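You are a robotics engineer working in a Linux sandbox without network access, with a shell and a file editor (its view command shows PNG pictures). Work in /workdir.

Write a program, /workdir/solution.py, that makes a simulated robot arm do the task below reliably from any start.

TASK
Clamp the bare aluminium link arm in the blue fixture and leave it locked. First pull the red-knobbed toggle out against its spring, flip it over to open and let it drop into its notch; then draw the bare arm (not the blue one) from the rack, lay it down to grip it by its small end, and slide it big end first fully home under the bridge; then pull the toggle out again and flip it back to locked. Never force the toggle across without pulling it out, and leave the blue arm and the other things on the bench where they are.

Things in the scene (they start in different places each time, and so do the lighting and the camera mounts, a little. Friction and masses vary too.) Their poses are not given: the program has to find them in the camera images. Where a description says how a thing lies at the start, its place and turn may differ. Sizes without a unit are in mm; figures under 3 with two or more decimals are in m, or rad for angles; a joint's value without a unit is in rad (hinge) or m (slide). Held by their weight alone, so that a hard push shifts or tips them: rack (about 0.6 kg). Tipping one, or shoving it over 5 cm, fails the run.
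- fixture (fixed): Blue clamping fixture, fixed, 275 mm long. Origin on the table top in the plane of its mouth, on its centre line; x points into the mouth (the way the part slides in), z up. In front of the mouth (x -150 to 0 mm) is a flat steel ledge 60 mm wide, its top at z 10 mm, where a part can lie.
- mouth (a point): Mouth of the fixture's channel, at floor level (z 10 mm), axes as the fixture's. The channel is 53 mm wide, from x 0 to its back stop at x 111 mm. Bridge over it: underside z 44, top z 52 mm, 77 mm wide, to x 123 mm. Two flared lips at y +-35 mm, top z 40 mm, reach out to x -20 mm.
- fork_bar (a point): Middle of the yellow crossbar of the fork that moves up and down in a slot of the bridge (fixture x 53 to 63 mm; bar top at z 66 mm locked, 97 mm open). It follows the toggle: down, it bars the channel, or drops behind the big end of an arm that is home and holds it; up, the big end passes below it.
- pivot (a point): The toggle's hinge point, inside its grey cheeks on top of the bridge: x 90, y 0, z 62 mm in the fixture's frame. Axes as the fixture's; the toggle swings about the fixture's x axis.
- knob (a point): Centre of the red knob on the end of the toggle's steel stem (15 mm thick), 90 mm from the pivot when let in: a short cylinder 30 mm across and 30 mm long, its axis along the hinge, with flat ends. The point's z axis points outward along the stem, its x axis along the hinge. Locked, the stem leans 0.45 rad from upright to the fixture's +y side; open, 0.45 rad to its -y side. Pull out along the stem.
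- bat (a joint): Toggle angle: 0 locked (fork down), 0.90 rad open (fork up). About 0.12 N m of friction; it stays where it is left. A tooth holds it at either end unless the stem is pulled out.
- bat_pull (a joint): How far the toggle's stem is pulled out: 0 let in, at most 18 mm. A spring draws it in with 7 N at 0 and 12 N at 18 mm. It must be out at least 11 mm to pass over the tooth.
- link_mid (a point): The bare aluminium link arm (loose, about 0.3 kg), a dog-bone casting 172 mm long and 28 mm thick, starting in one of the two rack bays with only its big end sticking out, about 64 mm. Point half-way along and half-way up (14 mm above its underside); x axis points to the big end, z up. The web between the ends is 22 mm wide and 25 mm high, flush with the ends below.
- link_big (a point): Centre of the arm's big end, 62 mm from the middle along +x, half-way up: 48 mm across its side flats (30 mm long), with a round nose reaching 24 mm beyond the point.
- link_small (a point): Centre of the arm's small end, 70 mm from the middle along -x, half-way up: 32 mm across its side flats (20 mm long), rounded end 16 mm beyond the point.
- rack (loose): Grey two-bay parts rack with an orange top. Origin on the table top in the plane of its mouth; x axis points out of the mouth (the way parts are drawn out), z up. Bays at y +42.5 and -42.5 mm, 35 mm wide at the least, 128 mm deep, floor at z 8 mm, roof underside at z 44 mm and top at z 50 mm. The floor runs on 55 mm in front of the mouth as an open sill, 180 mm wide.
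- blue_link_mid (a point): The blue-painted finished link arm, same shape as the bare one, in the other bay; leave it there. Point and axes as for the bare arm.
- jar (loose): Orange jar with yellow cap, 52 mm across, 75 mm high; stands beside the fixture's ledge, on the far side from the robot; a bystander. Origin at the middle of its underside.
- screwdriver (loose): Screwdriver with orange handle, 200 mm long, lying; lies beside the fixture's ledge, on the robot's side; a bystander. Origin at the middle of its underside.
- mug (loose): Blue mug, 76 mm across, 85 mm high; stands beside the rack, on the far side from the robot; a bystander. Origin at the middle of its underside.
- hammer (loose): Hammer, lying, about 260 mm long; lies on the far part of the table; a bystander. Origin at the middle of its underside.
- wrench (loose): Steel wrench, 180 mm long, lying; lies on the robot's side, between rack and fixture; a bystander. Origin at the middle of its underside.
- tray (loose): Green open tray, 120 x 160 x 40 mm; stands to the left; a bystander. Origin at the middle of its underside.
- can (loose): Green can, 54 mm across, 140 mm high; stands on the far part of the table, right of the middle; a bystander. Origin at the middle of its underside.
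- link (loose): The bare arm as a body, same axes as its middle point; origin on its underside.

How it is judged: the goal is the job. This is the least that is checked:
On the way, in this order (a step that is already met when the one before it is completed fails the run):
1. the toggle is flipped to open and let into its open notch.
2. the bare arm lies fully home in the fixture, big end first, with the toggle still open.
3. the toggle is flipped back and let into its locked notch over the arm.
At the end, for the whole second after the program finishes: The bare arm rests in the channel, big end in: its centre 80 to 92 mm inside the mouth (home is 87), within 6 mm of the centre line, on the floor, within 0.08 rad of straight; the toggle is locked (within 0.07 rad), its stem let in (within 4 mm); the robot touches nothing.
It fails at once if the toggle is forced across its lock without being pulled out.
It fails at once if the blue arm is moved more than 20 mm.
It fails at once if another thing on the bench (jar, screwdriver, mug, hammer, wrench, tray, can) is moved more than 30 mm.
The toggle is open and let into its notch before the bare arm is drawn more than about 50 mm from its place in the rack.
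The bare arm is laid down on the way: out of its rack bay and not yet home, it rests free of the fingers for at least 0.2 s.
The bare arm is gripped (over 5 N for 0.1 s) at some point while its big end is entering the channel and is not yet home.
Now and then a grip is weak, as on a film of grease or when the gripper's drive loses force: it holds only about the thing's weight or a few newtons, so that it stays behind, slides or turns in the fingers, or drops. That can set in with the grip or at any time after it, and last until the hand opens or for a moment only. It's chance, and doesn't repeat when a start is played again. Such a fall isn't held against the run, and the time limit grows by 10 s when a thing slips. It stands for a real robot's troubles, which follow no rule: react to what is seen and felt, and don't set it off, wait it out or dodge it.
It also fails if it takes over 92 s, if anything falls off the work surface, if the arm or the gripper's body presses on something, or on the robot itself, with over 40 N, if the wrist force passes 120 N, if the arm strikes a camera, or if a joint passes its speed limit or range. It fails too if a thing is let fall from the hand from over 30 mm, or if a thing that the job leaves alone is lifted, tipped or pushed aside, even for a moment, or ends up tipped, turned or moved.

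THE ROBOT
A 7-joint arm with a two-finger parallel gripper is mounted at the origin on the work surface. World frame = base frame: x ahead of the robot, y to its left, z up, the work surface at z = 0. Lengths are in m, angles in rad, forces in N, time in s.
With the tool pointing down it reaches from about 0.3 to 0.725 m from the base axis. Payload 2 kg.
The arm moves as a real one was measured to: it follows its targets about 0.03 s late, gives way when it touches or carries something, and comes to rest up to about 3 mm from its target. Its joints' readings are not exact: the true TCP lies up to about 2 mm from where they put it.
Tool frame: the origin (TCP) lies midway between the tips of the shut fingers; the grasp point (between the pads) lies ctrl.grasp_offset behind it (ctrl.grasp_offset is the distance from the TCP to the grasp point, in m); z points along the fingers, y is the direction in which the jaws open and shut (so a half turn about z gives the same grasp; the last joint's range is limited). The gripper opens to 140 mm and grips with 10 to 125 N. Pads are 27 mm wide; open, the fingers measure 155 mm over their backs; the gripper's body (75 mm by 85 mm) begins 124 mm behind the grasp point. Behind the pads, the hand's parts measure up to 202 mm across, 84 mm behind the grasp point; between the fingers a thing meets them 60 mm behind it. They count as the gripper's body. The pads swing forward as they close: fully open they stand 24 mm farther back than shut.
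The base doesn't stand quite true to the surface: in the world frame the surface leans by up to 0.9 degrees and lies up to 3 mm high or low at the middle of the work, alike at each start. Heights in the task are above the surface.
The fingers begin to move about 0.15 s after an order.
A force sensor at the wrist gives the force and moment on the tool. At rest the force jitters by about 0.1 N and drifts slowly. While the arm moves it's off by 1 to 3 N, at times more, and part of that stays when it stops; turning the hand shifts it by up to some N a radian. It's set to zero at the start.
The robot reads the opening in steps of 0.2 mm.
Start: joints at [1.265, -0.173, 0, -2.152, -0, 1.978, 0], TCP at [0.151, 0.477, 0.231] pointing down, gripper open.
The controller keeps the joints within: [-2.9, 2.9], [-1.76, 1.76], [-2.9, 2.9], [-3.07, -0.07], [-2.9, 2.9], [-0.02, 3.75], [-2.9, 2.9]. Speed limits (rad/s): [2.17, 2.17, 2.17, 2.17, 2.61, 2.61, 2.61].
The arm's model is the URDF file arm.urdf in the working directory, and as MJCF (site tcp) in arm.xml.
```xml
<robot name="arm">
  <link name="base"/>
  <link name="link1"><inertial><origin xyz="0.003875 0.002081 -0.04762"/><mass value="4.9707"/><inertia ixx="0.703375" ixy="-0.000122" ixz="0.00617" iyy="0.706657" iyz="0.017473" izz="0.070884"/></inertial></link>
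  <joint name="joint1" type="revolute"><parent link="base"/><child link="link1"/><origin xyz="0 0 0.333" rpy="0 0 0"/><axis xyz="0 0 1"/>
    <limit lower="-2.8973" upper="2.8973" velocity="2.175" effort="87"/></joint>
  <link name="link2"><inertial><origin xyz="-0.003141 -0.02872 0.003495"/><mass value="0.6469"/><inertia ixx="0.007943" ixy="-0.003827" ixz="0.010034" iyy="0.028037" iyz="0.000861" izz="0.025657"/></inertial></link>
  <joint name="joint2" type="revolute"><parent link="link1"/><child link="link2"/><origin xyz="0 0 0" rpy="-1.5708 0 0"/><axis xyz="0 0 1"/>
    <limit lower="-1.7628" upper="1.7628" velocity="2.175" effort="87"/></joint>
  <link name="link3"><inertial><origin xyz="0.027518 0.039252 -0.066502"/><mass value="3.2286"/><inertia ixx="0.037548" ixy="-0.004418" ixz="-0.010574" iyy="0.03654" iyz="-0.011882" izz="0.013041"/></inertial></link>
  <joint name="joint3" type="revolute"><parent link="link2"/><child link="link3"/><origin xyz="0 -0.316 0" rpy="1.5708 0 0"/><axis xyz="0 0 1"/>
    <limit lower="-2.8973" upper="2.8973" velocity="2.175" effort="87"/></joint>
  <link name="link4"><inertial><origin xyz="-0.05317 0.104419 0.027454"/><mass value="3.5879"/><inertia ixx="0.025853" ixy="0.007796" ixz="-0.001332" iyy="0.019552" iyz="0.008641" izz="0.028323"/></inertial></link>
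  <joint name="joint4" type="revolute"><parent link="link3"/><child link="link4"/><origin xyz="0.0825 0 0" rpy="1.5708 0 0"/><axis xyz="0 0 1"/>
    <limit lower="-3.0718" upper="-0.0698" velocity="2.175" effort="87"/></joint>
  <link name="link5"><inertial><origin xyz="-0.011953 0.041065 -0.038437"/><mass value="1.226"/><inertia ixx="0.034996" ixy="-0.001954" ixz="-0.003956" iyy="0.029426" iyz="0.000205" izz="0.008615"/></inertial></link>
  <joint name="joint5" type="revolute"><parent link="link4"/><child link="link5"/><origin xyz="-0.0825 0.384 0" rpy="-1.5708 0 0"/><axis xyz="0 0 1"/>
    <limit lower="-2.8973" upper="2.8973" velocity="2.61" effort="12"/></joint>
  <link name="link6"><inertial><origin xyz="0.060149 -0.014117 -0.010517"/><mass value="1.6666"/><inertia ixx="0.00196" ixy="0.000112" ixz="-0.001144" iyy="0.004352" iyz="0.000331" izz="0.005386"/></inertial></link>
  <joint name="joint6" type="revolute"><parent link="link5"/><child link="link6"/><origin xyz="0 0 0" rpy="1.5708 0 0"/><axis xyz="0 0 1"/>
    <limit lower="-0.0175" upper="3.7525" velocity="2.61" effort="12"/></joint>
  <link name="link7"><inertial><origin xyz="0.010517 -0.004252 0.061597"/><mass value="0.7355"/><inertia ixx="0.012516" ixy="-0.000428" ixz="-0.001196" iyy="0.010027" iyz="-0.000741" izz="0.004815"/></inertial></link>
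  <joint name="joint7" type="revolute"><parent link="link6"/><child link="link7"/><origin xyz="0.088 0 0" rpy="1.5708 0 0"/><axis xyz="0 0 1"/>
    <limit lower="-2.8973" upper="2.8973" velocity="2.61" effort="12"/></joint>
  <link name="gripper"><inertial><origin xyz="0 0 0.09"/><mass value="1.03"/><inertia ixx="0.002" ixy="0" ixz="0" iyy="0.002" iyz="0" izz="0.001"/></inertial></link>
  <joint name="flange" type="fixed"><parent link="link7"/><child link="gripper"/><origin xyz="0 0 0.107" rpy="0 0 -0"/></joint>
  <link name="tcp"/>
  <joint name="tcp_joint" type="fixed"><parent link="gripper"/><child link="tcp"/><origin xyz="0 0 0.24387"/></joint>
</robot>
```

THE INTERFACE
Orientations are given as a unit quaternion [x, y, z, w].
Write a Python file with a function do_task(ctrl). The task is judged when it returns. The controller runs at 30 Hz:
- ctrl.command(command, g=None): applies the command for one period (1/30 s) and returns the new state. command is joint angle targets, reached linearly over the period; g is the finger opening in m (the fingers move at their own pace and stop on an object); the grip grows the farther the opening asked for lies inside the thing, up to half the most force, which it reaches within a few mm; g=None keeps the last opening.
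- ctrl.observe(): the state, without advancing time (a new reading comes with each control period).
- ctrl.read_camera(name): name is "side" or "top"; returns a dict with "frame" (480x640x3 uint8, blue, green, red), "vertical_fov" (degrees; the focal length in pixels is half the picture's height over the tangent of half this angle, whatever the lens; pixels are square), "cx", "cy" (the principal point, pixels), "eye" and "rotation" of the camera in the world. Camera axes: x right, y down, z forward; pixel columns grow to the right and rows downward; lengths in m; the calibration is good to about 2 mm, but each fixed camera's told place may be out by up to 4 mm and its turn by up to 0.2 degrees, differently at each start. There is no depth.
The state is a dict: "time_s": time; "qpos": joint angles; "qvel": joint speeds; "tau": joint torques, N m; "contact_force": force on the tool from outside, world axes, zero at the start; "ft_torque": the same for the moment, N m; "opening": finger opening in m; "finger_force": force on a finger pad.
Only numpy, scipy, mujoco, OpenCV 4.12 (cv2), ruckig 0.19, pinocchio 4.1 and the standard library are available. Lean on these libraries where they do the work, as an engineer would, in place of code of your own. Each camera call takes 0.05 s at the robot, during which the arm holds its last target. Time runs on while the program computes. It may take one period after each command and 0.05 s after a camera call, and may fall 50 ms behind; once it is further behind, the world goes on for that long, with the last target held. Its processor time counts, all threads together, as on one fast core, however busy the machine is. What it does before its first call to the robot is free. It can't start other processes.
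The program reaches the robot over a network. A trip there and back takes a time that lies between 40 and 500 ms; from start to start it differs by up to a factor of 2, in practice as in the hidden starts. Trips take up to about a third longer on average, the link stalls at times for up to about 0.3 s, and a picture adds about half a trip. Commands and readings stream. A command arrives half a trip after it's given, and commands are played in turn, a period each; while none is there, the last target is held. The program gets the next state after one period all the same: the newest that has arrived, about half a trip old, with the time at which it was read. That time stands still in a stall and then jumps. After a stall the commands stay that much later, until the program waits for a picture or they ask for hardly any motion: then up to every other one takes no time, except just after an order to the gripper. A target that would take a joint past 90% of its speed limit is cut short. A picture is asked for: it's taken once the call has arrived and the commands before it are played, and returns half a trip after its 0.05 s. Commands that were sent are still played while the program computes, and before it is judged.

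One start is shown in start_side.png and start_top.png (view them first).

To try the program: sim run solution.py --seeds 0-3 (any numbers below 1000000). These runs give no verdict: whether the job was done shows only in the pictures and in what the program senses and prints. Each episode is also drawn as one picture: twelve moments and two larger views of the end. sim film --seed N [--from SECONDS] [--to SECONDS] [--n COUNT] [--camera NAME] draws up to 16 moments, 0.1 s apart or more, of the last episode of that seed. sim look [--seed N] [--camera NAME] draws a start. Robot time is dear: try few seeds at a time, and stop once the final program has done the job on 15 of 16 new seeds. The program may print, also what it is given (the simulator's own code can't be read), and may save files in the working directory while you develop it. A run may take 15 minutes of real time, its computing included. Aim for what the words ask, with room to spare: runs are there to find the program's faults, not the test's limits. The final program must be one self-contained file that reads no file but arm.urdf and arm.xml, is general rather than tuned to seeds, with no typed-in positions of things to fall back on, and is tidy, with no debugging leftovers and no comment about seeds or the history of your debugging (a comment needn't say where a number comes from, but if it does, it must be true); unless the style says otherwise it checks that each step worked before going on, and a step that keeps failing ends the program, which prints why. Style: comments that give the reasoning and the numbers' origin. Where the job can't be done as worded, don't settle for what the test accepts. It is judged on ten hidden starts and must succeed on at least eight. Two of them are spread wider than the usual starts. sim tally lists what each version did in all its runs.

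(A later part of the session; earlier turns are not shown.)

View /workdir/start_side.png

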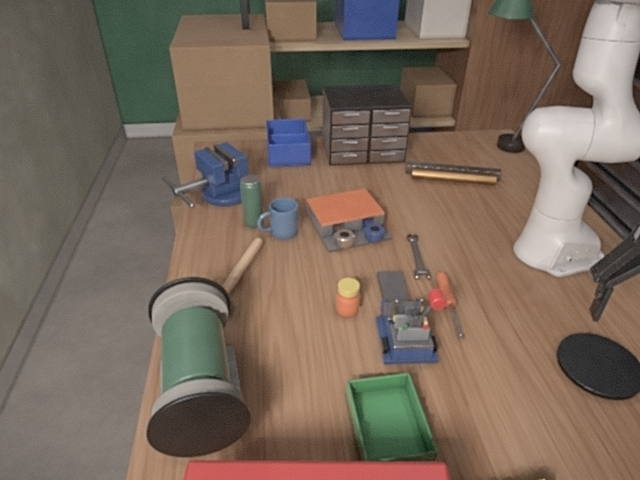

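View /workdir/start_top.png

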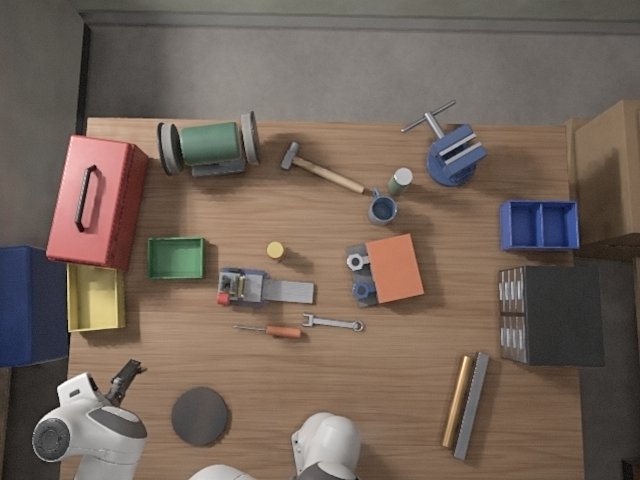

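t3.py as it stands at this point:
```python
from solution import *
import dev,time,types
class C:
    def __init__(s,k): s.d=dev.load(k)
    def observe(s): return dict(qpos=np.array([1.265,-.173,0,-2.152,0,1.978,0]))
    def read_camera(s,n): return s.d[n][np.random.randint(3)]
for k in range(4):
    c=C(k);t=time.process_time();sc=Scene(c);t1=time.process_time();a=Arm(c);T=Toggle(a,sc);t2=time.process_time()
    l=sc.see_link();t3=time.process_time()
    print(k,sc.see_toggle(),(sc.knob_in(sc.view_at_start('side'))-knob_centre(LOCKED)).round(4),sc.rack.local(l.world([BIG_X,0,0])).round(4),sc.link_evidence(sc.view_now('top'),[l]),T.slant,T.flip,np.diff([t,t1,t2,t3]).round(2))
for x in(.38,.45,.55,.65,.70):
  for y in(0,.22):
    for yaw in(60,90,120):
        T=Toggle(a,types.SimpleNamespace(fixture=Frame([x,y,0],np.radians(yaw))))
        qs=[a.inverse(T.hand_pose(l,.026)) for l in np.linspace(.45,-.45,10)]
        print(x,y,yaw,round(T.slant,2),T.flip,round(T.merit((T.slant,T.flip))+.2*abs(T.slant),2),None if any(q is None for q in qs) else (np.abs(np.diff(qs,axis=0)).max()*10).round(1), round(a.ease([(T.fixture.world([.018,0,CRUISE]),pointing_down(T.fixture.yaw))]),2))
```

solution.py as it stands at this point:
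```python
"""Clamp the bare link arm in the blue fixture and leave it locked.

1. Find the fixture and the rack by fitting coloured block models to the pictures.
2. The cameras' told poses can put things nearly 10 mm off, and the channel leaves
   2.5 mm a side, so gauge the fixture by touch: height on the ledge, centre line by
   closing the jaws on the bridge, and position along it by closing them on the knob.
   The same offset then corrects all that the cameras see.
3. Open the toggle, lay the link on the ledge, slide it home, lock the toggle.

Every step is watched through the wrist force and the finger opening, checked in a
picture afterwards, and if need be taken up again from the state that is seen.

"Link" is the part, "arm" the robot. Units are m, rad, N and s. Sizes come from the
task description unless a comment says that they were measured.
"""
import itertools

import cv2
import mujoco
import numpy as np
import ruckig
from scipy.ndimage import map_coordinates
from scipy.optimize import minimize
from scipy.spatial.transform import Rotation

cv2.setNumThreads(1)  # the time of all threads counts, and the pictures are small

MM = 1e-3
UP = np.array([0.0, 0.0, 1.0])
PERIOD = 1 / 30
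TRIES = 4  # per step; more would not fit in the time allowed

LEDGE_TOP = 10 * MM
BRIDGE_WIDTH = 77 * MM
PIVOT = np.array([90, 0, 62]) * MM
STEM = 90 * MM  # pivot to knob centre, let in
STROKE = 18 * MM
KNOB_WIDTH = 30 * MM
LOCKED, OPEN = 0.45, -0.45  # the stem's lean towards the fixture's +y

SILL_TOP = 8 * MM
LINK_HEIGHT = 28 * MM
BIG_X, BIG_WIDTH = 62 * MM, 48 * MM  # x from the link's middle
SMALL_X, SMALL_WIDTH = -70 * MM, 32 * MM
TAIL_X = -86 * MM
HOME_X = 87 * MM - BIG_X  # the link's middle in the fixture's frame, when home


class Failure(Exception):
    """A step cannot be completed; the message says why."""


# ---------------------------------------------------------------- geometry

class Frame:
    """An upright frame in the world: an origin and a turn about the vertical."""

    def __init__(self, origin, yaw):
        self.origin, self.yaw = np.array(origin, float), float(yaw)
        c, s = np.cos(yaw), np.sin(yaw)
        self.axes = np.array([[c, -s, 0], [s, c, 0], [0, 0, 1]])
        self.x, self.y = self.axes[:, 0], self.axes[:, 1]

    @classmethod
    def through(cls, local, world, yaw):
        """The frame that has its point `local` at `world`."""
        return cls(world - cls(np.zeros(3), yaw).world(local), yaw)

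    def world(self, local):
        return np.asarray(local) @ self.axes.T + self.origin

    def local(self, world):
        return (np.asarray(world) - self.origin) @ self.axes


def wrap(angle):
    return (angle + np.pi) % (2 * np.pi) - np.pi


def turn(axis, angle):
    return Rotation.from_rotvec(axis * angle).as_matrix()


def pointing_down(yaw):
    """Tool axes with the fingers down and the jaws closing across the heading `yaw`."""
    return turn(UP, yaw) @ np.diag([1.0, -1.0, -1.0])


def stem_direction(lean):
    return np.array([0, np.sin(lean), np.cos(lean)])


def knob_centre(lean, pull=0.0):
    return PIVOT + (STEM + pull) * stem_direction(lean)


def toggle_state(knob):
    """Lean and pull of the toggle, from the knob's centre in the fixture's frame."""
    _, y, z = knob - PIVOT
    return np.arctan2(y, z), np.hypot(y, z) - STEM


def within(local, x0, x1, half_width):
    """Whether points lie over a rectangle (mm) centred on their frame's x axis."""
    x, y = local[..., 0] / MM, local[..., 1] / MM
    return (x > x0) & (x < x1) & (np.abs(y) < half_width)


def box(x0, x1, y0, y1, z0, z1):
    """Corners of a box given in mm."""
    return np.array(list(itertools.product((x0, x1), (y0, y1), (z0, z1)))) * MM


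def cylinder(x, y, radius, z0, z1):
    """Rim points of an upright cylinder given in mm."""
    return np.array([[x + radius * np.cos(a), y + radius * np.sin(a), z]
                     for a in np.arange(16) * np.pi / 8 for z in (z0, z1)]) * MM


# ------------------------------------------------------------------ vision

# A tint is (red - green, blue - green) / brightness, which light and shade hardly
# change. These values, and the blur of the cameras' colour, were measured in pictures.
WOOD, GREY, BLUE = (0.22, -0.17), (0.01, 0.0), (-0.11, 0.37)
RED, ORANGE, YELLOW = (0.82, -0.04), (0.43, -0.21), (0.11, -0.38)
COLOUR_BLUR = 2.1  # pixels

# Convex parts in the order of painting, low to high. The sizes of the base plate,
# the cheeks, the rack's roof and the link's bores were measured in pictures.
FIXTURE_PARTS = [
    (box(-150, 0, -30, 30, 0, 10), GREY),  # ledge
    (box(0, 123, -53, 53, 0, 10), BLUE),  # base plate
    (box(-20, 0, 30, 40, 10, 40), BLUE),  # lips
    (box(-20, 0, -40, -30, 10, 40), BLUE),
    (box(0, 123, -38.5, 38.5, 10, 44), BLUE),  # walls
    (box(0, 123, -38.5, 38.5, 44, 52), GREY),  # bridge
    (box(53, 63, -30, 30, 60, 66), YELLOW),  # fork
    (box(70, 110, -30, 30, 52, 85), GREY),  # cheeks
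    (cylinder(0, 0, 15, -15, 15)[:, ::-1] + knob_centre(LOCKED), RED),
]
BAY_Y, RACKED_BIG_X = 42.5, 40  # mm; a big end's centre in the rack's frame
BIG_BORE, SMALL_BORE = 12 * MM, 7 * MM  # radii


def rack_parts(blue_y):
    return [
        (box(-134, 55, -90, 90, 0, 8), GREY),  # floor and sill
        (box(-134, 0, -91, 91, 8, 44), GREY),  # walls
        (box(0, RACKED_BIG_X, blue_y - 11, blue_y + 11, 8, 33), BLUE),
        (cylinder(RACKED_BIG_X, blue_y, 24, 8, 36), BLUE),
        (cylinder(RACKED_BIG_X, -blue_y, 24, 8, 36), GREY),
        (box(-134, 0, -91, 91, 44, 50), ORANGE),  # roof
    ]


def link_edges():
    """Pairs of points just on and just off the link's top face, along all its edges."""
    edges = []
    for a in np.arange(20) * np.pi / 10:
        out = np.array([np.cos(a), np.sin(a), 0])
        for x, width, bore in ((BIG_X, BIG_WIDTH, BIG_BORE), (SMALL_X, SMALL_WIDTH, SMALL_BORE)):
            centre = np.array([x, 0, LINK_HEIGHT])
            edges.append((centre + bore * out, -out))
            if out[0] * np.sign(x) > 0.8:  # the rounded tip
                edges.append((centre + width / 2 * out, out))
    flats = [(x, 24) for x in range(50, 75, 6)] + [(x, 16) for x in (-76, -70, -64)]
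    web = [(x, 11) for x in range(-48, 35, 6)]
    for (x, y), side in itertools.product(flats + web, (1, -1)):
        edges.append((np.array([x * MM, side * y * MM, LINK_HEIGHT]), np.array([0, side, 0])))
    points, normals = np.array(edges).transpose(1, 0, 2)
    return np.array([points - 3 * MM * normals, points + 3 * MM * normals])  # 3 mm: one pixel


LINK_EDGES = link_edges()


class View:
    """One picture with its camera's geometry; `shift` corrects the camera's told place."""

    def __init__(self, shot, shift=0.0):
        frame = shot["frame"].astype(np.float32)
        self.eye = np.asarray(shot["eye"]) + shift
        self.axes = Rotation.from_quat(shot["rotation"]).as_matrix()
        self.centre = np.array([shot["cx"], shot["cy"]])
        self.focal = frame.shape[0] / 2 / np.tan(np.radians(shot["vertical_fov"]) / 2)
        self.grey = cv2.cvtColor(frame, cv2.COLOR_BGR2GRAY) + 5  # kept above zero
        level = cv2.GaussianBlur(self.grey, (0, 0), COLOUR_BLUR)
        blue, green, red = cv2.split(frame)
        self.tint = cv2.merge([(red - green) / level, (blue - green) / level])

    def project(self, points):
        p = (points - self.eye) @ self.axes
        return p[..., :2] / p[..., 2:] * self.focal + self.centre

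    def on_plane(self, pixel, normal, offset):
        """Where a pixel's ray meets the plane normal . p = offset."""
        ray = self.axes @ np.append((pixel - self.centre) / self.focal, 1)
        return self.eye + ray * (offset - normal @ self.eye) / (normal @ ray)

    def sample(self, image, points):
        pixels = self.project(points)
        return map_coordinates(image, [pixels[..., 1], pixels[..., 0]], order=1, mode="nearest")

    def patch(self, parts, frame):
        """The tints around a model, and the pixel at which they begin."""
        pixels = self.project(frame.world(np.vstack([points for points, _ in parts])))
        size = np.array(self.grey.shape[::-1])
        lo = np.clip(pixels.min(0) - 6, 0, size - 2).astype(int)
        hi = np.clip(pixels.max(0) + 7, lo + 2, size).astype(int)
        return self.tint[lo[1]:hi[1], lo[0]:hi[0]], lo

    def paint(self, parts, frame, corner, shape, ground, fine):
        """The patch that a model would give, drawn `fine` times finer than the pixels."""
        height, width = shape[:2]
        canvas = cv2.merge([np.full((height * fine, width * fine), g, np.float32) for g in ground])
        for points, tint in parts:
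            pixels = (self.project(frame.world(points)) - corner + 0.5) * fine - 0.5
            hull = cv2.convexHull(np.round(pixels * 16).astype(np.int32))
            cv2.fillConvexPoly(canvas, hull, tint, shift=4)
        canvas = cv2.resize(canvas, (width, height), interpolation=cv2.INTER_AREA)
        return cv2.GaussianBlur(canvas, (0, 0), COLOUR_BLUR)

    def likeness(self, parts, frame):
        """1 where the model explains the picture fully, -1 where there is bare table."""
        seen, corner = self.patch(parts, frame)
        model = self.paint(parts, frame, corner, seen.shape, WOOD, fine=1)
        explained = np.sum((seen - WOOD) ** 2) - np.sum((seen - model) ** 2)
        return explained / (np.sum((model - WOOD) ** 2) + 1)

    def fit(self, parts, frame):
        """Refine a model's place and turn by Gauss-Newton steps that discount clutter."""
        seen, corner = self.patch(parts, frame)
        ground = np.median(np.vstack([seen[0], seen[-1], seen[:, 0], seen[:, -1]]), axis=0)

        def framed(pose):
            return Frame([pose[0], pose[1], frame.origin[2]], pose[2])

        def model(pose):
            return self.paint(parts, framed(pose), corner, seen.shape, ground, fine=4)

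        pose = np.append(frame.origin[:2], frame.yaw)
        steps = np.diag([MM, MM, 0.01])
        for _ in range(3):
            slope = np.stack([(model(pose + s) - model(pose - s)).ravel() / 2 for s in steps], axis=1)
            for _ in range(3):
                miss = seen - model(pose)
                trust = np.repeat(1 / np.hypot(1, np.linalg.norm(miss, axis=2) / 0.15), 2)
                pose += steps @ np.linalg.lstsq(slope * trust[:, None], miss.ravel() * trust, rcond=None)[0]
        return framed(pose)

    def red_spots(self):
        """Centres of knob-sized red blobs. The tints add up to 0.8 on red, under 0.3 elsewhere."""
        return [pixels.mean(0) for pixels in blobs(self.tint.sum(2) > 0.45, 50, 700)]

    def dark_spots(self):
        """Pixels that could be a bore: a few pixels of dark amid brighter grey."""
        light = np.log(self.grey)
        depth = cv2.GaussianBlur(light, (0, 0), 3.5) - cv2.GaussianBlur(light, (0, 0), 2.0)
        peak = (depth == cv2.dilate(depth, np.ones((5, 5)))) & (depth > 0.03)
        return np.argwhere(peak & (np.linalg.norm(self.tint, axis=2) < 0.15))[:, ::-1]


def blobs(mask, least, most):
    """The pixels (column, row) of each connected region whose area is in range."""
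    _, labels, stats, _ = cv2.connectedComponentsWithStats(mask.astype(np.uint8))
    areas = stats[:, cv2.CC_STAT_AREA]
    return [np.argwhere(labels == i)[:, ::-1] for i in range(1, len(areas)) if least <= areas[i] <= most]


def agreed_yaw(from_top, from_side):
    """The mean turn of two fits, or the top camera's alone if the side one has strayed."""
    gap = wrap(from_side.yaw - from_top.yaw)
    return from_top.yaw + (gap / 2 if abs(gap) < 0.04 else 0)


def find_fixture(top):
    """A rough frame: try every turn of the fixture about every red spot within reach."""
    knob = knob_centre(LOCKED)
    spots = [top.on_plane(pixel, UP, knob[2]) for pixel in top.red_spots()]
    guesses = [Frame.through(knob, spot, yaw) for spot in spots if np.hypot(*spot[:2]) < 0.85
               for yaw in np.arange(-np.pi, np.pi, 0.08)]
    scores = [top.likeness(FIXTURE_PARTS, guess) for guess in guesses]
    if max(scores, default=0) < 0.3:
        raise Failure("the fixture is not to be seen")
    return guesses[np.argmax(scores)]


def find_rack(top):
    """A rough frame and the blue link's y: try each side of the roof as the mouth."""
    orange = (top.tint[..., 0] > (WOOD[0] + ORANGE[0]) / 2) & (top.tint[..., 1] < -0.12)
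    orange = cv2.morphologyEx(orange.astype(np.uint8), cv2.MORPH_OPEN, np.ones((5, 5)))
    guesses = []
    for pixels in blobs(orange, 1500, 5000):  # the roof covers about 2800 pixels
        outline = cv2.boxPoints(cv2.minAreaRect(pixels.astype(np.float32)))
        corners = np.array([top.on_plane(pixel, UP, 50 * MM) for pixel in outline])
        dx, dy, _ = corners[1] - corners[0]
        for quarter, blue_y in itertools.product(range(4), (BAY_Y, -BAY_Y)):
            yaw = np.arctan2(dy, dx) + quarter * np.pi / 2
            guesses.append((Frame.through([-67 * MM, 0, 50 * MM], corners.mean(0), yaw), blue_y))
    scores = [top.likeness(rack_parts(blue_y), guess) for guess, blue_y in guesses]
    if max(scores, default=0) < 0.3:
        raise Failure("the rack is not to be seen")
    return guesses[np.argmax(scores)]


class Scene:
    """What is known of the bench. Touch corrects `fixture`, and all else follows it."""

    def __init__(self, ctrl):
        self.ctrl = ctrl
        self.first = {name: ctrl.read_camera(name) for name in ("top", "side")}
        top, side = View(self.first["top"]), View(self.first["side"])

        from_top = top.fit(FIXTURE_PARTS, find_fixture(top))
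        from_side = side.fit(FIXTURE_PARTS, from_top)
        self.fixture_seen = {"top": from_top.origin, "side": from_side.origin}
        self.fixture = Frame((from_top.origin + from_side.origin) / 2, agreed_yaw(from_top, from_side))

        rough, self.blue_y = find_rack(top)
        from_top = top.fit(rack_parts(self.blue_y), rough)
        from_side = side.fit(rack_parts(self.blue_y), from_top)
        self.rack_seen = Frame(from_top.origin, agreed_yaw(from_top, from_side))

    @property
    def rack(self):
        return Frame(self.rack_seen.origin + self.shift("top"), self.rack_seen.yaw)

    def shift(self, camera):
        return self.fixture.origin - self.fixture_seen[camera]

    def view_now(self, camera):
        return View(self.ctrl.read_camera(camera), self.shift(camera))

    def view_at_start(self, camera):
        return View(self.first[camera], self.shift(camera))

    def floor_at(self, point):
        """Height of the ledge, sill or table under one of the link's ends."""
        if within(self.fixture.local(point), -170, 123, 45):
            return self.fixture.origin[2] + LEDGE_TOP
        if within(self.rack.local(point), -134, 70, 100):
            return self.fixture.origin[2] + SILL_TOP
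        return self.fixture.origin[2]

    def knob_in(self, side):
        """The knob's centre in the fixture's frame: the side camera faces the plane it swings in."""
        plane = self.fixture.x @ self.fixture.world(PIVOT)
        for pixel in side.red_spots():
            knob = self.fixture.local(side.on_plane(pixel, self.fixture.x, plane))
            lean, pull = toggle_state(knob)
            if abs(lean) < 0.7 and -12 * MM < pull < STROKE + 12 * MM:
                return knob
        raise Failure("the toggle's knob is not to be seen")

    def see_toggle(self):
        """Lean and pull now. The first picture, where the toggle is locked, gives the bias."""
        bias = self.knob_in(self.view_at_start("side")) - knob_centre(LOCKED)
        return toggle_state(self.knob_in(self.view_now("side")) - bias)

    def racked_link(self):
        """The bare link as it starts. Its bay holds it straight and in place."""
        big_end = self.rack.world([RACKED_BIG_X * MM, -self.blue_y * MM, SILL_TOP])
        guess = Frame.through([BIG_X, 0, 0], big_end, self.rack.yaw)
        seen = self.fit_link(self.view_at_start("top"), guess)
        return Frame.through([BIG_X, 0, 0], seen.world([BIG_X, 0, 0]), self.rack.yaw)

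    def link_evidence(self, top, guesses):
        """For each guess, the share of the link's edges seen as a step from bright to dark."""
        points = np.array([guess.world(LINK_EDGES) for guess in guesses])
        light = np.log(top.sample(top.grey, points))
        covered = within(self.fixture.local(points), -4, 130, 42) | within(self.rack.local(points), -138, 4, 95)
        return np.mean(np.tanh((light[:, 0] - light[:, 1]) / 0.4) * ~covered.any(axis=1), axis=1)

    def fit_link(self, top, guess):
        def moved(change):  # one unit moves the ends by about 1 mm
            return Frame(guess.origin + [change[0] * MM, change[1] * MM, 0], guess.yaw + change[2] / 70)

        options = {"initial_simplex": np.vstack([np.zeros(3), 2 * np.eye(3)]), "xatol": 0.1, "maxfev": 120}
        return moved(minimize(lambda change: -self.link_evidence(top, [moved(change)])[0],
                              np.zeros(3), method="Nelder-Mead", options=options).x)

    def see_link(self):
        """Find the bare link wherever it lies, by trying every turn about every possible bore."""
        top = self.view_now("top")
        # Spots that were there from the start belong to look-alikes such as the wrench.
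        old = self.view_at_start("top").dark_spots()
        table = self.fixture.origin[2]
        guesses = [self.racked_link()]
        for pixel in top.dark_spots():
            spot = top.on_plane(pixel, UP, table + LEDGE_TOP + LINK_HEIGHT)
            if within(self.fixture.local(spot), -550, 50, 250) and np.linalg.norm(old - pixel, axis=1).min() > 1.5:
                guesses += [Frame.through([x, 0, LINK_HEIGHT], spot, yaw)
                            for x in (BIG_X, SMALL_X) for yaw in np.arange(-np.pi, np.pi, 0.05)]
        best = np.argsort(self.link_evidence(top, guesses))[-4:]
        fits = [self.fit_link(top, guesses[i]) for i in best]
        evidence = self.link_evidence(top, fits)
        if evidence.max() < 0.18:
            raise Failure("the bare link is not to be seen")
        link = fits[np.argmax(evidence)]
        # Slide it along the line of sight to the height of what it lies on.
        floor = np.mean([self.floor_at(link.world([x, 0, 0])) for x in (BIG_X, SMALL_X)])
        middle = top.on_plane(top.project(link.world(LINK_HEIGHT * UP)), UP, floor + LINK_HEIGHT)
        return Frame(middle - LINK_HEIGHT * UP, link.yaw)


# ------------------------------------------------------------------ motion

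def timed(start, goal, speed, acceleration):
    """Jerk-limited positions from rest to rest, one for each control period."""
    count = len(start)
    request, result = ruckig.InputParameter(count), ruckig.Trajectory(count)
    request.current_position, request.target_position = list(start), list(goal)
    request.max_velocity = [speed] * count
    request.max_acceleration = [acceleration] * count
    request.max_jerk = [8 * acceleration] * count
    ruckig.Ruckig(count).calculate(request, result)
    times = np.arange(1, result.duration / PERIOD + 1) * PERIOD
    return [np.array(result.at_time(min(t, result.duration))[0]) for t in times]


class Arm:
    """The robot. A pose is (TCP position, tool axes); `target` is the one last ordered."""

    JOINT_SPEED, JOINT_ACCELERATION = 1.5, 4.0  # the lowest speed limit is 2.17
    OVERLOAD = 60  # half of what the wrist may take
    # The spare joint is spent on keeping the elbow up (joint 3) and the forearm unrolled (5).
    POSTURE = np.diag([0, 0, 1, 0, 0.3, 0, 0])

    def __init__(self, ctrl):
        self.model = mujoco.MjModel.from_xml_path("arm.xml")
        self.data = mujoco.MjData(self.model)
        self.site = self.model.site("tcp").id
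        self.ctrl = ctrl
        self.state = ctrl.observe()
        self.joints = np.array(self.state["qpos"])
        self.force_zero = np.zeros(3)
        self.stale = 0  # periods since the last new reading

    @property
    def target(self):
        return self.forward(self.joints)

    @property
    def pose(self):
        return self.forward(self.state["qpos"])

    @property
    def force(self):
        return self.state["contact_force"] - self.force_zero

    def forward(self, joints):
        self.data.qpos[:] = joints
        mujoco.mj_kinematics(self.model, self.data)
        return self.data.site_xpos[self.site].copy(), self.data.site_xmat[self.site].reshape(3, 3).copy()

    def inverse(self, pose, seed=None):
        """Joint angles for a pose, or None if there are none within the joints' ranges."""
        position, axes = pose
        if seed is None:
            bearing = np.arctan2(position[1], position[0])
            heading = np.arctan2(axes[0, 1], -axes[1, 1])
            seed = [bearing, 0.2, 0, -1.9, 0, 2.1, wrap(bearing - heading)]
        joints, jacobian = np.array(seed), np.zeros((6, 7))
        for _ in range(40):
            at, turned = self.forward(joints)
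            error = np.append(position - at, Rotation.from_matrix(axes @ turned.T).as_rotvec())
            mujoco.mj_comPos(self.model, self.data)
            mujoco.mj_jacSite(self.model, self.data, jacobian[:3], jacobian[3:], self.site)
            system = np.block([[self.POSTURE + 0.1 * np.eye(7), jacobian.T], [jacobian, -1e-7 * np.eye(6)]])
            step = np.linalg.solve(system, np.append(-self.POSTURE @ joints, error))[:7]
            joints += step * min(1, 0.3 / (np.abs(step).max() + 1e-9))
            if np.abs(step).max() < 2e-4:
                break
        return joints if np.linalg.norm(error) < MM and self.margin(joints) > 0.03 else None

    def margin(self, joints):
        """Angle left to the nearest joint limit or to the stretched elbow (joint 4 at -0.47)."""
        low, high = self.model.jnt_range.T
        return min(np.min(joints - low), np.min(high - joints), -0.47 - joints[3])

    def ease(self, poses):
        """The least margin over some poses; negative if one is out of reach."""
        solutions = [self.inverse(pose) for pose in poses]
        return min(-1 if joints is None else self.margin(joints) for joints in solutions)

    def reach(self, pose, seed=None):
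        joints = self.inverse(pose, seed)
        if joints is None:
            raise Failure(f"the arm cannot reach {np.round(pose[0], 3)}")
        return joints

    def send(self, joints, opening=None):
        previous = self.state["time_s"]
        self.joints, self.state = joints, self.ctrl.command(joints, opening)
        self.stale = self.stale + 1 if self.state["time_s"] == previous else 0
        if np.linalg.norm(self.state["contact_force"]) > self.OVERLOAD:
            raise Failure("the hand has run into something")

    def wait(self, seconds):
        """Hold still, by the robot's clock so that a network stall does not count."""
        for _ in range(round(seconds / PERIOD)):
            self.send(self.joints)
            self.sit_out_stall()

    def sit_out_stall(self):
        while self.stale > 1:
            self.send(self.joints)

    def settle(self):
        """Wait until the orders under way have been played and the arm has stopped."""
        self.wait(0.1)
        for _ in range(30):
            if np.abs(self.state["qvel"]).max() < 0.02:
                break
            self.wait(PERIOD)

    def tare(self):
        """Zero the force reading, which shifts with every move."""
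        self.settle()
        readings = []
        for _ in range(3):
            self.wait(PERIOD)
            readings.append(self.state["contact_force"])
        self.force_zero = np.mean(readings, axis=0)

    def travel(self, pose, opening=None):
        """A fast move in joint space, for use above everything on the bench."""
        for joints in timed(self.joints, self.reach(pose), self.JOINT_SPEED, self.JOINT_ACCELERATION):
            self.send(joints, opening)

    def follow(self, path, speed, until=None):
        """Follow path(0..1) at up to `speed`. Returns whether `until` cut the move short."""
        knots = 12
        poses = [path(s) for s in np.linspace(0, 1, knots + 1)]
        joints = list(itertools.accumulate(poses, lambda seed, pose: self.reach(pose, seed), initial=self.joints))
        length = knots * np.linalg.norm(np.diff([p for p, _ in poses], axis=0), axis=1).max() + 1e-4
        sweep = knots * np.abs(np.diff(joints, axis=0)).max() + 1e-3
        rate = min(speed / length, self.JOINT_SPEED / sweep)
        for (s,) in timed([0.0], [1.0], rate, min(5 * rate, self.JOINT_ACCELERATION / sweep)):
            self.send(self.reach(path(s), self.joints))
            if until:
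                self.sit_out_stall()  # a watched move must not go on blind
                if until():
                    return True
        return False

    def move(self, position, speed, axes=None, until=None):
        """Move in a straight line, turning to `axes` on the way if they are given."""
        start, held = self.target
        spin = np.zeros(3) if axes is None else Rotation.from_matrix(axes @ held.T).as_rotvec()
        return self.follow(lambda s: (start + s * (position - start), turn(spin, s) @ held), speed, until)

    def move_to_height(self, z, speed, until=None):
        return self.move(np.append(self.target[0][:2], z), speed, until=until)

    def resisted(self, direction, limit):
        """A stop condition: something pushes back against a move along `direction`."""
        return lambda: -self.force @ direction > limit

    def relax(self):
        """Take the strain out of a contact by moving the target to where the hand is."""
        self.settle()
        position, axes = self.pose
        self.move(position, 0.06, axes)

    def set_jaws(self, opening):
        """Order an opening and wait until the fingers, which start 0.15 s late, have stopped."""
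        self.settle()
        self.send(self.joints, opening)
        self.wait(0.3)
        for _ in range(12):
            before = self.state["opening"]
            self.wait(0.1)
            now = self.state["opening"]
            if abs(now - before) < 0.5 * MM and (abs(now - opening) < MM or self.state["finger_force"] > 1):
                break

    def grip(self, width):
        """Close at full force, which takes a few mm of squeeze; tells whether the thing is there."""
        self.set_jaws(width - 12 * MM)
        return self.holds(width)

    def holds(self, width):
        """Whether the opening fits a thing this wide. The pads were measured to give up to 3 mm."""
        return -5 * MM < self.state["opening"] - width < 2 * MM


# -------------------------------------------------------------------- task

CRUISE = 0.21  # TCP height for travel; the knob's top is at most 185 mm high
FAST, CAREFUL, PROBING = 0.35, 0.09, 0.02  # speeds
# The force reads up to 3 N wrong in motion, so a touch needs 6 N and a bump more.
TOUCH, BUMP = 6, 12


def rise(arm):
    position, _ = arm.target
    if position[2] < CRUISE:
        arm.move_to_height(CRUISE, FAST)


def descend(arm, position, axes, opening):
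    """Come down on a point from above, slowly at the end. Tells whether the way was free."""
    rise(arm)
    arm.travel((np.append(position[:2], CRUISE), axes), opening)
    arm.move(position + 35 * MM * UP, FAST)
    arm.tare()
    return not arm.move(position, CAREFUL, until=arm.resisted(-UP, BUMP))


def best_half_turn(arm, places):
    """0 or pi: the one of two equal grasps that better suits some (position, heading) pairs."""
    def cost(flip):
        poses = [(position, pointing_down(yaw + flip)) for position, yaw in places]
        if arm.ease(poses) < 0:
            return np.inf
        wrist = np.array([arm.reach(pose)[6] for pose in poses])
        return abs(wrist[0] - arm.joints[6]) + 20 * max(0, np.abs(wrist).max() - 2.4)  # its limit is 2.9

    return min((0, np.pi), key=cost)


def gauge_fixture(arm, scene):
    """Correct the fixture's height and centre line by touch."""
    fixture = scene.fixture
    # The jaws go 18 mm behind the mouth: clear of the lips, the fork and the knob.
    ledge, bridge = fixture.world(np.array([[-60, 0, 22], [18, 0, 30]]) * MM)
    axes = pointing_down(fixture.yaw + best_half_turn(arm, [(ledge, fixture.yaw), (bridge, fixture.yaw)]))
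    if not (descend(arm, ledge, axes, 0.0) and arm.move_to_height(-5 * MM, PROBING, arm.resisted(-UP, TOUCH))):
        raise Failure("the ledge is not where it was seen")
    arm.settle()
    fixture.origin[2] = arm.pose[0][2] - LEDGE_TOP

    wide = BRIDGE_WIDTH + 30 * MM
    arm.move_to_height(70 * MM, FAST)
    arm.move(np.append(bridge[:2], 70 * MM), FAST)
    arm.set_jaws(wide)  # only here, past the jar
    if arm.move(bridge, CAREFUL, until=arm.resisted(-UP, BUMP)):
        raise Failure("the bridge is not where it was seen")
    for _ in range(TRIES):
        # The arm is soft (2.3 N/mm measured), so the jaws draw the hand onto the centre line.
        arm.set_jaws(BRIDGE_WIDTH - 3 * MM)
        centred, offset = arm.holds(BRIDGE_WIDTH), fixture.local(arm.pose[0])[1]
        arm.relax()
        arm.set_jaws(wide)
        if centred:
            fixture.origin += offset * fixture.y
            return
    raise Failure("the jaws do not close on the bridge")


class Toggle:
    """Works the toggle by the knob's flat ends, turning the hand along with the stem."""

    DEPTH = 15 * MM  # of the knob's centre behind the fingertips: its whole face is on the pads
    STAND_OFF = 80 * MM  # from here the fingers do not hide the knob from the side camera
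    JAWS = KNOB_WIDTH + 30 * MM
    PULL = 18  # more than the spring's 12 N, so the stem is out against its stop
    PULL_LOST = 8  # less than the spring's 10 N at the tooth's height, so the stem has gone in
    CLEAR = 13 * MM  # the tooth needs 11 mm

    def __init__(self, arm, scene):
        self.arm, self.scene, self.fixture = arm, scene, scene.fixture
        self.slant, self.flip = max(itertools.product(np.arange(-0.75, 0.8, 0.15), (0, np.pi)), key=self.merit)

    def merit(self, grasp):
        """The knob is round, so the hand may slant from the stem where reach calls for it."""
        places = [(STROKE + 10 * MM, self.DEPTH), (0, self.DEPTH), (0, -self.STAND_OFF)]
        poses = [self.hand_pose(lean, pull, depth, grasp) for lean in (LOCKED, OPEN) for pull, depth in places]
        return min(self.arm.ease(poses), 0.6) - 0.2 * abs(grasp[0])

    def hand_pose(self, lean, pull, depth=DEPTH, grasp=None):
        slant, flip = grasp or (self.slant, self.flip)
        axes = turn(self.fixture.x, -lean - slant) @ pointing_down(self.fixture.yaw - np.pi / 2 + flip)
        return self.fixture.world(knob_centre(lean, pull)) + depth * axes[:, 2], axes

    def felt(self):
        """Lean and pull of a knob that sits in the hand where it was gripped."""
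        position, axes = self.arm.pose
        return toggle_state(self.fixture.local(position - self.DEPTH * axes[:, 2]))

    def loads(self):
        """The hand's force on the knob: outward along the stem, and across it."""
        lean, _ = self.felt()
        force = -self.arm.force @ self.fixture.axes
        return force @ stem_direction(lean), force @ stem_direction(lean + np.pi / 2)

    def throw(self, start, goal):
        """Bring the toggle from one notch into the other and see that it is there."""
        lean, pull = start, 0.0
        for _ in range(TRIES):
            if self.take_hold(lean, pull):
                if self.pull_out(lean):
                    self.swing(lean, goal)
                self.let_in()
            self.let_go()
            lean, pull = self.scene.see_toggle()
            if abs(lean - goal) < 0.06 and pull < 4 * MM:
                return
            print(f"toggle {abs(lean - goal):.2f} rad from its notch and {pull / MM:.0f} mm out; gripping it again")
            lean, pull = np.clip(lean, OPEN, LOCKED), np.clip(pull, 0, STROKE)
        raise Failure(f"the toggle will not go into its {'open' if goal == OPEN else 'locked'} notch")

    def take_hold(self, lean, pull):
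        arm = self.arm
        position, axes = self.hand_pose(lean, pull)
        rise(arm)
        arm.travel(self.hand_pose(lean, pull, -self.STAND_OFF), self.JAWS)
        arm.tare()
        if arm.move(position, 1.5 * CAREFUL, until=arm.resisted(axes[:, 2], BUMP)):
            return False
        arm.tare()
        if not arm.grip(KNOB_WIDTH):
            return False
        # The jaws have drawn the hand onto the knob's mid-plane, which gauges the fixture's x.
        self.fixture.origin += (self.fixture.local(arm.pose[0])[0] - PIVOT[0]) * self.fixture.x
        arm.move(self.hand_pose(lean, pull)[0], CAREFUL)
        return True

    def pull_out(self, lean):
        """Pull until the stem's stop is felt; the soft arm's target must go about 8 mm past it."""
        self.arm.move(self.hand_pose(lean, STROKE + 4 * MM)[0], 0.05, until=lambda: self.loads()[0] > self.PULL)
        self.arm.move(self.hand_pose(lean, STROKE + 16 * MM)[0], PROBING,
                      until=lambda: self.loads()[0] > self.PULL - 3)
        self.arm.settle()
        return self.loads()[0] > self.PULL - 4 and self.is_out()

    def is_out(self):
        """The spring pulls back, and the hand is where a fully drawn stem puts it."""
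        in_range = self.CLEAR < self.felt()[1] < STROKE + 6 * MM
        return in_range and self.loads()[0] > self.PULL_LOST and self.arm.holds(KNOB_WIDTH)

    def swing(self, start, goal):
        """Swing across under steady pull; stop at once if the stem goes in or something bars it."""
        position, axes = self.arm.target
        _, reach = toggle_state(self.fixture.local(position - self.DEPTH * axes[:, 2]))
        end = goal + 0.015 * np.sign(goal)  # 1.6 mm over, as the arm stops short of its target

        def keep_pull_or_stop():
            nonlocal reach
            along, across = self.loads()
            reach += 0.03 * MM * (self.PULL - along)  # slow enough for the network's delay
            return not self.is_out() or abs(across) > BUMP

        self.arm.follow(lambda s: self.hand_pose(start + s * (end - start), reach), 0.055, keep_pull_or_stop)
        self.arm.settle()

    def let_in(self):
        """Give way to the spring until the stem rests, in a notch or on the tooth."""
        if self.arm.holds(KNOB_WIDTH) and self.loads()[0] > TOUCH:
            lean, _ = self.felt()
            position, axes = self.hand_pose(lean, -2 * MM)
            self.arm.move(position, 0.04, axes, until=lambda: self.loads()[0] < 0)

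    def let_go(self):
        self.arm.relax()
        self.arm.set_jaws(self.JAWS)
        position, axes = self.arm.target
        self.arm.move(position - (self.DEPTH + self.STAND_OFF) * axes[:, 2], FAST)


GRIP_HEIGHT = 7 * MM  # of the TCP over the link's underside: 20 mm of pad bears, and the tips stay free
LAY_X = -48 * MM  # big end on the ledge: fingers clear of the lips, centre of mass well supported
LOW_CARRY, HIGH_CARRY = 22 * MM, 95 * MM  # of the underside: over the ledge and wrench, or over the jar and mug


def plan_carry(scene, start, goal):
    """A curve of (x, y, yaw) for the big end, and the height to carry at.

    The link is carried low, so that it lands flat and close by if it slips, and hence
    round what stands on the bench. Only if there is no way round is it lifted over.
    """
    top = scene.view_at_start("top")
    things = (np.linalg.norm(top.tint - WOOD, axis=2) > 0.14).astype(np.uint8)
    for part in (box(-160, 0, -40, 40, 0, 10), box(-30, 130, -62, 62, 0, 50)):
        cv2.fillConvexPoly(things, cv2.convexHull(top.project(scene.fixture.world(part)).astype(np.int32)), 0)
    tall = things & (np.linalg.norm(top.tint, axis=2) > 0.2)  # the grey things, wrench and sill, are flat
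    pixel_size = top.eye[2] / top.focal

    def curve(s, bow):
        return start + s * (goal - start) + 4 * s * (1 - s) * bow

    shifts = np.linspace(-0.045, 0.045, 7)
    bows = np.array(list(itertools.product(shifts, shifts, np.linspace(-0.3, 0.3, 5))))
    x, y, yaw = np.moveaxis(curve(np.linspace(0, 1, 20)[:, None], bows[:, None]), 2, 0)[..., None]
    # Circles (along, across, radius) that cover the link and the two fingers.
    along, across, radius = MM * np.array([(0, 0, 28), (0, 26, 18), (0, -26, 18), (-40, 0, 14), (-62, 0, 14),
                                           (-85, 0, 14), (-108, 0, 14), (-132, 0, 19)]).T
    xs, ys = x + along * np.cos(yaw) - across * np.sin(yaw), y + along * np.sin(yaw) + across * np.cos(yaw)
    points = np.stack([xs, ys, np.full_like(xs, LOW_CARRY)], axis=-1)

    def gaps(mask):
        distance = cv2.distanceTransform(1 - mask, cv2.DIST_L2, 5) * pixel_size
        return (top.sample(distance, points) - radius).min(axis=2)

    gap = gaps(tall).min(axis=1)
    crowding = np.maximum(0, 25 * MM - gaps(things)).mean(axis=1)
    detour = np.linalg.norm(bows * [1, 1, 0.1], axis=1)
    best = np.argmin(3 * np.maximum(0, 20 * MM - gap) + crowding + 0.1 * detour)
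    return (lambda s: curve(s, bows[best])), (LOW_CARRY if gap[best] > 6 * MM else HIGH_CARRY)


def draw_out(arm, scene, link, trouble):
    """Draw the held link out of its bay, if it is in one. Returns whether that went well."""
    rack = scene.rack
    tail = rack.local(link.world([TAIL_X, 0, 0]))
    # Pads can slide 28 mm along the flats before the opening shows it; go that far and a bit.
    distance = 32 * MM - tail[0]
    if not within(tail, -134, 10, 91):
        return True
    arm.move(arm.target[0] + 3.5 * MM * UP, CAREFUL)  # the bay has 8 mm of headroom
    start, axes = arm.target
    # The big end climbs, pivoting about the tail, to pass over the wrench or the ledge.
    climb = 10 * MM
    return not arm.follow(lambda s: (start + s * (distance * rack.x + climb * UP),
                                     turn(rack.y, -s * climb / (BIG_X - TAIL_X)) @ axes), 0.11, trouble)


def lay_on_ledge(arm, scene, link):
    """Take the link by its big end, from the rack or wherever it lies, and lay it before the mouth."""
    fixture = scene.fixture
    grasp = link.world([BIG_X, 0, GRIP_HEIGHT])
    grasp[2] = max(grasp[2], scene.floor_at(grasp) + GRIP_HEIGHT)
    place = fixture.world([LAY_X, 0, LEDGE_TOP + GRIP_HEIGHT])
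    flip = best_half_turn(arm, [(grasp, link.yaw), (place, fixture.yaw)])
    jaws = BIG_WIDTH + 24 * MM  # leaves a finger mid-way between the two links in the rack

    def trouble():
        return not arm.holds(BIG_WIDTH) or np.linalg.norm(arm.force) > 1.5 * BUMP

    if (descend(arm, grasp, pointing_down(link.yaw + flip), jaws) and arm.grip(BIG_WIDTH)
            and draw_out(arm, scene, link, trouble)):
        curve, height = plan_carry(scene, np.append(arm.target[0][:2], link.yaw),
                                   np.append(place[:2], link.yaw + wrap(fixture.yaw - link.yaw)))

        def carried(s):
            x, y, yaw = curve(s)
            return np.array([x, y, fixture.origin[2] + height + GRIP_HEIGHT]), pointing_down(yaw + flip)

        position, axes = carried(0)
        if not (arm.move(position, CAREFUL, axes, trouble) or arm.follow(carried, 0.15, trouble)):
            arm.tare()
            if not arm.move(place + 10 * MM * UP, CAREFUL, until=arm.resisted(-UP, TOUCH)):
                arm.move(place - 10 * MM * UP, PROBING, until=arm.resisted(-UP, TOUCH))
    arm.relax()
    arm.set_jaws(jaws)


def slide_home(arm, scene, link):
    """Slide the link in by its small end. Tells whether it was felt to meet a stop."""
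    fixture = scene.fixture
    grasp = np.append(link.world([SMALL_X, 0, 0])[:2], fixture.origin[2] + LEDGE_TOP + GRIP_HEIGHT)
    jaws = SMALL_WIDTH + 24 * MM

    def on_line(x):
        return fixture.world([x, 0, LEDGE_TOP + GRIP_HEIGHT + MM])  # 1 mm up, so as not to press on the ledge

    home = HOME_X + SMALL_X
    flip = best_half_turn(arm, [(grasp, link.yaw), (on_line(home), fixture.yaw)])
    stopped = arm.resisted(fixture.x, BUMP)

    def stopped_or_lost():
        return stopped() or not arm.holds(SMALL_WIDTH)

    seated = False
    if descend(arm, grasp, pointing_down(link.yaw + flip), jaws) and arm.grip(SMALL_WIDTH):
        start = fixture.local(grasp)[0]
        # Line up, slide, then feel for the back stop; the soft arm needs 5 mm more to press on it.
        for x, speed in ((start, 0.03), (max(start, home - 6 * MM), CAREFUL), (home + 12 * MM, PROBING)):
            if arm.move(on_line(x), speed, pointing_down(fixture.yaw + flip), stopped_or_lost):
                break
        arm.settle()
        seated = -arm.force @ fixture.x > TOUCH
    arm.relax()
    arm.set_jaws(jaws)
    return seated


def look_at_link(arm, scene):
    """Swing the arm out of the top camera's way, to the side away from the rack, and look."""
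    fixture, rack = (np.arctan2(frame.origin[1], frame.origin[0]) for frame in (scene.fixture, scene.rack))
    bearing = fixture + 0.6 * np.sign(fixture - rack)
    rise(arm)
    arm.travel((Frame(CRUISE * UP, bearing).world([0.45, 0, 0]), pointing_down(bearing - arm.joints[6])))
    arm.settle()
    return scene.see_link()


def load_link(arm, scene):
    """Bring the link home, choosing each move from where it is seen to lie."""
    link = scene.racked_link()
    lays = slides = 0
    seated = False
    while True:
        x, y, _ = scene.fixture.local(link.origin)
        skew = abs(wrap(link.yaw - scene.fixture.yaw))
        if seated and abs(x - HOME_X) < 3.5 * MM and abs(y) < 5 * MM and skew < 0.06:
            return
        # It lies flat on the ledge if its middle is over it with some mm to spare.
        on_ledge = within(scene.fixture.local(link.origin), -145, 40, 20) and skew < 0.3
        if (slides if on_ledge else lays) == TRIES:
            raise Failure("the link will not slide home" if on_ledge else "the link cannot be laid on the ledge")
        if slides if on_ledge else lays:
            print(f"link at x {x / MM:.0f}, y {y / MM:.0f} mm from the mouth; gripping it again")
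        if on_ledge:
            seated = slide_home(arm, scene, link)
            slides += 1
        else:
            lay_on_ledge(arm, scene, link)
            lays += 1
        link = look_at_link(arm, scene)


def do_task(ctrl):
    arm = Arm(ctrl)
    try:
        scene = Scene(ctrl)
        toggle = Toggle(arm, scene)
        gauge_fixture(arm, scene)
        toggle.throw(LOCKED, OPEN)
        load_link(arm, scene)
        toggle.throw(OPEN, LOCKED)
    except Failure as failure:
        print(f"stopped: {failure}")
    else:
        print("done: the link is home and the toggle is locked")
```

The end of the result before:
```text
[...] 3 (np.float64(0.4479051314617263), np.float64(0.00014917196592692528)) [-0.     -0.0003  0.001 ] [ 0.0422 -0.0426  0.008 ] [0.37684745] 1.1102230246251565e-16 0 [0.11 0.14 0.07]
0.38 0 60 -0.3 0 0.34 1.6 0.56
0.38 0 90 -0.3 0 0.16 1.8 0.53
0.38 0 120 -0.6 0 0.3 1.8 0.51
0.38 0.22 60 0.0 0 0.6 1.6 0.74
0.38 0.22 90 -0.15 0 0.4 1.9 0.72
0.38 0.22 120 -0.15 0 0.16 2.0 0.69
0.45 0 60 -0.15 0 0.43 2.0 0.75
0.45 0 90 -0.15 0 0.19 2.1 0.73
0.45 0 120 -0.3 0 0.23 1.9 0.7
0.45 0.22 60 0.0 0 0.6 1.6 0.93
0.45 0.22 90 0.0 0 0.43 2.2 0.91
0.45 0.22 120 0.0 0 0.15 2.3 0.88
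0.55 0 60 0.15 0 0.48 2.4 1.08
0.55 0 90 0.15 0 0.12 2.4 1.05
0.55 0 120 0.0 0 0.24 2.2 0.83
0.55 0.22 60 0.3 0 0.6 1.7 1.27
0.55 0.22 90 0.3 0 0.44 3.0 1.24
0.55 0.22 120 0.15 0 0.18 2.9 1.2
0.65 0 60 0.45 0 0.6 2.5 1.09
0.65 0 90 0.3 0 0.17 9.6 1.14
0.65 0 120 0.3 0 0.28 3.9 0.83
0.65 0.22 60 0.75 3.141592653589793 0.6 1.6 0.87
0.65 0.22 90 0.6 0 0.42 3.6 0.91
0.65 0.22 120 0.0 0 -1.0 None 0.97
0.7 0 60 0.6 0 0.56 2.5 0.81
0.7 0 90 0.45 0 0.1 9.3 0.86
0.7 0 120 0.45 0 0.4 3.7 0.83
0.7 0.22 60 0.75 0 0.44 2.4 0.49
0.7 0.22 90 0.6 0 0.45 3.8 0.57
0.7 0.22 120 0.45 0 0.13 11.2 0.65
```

```bash
cd /workdir; python3 - <<'E'
s=open('solution.py').read()
def rep(a,b):
    global s
    assert s.count(a)==1,a
    s=s.replace(a,b)
rep('''    STAND_OFF = 80 * MM  # from here the fingers do not hide the knob from the side camera
''','')
rep('''        places = [(STROKE + 10 * MM, self.DEPTH), (0, self.DEPTH), (0, -self.STAND_OFF)]
        poses = [self.hand_pose(lean, pull, depth, grasp) for lean in (LOCKED, OPEN) for pull, depth in places]
''','''        poses = [self.hand_pose(lean, pull, grasp) for lean in (LOCKED, OPEN) for pull in (0, 2 * STROKE)]
        poses += [(above(position), axes) for position, axes in poses[::2]]
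''')
rep("pull, depth=DEPTH, grasp=None","pull, grasp=None")
rep("+ depth * axes","+ self.DEPTH * axes")
rep('''        position, axes = self.hand_pose(lean, pull)
        rise(arm)
        arm.travel(self.hand_pose(lean, pull, -self.STAND_OFF), self.JAWS)
        arm.tare()
        if arm.move(position, 1.5 * CAREFUL, until=arm.resisted(axes[:, 2], BUMP)):
''','''        if not descend(arm, *self.hand_pose(lean, pull), self.JAWS):
''')
rep('''        position, axes = self.arm.target
        self.arm.move(position - (self.DEPTH + self.STAND_OFF) * axes[:, 2], FAST)
''','''        rise(self.arm)
''')
rep("CRUISE = 0.21  # TCP height for travel; the knob's top is at most 185 mm high","CRUISE = 0.22  # TCP height for travel: over the knob (185 mm at most) and the side camera's sight of it")
rep("def rise(arm):","def above(position):\n    return np.append(position[:2], CRUISE)\n\n\ndef rise(arm):")
rep('''    if position[2] < CRUISE:
        arm.move_to_height(CRUISE, FAST)''','''    if position[2] < CRUISE - 5 * MM:
        arm.move(above(position), FAST)''')
rep("(np.append(position[:2], CRUISE), axes), opening","(above(position), axes), opening")
open('solution.py','w').write(s)
E
cat >> t3.py <<'E'
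        if not any(q is None for q in qs):
            lows=[]
            for l in (.45,-.45):
                p,R=T.hand_pose(l,0);q1=a.inverse((above(p),R))
                for fl in (0,np.pi):
                  for P in (T.fixture.world([.018,0,CRUISE]),np.array([.55,-.25,CRUISE]),np.array([.3,.33,CRUISE])):
                    q0=a.inverse((P,pointing_down(T.fixture.yaw+fl)))
                    if q0 is not None and q1 is not None: lows.append(min(a.forward(q0+u*(q1-q0))[0][2] for u in np.linspace(0,1,20)))
            print('      lowest',round(min(lows),3))
E
OMP_NUM_THREADS=1 python3 t3.py | tail -n +5 | paste - -
```

```text
0.38 0 60 -0.6 0 0.58 2.1 0.58	      lowest 0.184
0.38 0 90 -0.6 0 0.47 2.5 0.55	      lowest 0.185
0.38 0 120 -0.75 0 0.48 2.0 0.53	      lowest 0.171
0.38 0.22 60 0.0 0 0.6 1.6 0.76	      lowest 0.211
0.38 0.22 90 -0.3 0 0.51 2.2 0.74	      lowest 0.203
0.38 0.22 120 -0.3 0 0.32 2.5 0.71	      lowest 0.203
0.45 0 60 -0.3 0 0.54 2.5 0.77	      lowest 0.204
0.45 0 90 -0.3 0 0.34 2.7 0.75	      lowest 0.204
0.45 0 120 -0.45 0 0.38 2.2 0.72	      lowest 0.193
0.45 0.22 60 0.0 0 0.6 1.6 0.95	      lowest 0.213
0.45 0.22 90 0.0 0 0.44 2.2 0.93	      lowest 0.214
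0.45 0.22 120 -0.15 0 0.3 3.0 0.9	      lowest 0.213
0.55 0 60 0.15 0 0.56 2.4 1.1	      lowest 0.213
0.55 0 90 0.0 0 0.31 3.3 1.07	      lowest 0.213
0.55 0 120 -0.15 0 0.37 2.8 0.83	      lowest 0.213
0.55 0.22 60 0.3 0 0.6 1.7 1.29	      lowest 0.204
0.55 0.22 90 0.3 0 0.54 3.0 1.26	      lowest 0.214
0.55 0.22 120 0.15 0 0.24 2.9 1.21	      lowest 0.205
0.65 0 60 0.45 0 0.6 2.5 1.07	      lowest 0.21
0.65 0 90 0.3 0 0.43 9.6 1.12	      lowest 0.211
0.65 0 120 0.15 0 0.46 3.2 0.83	      lowest 0.213
0.65 0.22 60 0.75 3.141592653589793 0.6 1.6 0.84	      lowest 0.182
0.65 0.22 90 0.6 0 0.42 3.6 0.89	      lowest 0.213
0.65 0.22 120 0.0 0 -1.0 None 0.95	0.7 0 60 0.6 0 0.56 2.5 0.78
      lowest 0.205	0.7 0 90 0.45 0 0.28 9.3 0.84
      lowest 0.22	0.7 0 120 0.45 0 0.57 3.7 0.83
      lowest 0.216	0.7 0.22 60 0.75 3.141592653589793 0.3 2.4 0.46
      lowest 0.185	0.7 0.22 90 0.6 0 0.41 3.8 0.54
      lowest 0.214	0.7 0.22 120 0.45 0 0.26 11.2 0.62
      lowest 0.22
```

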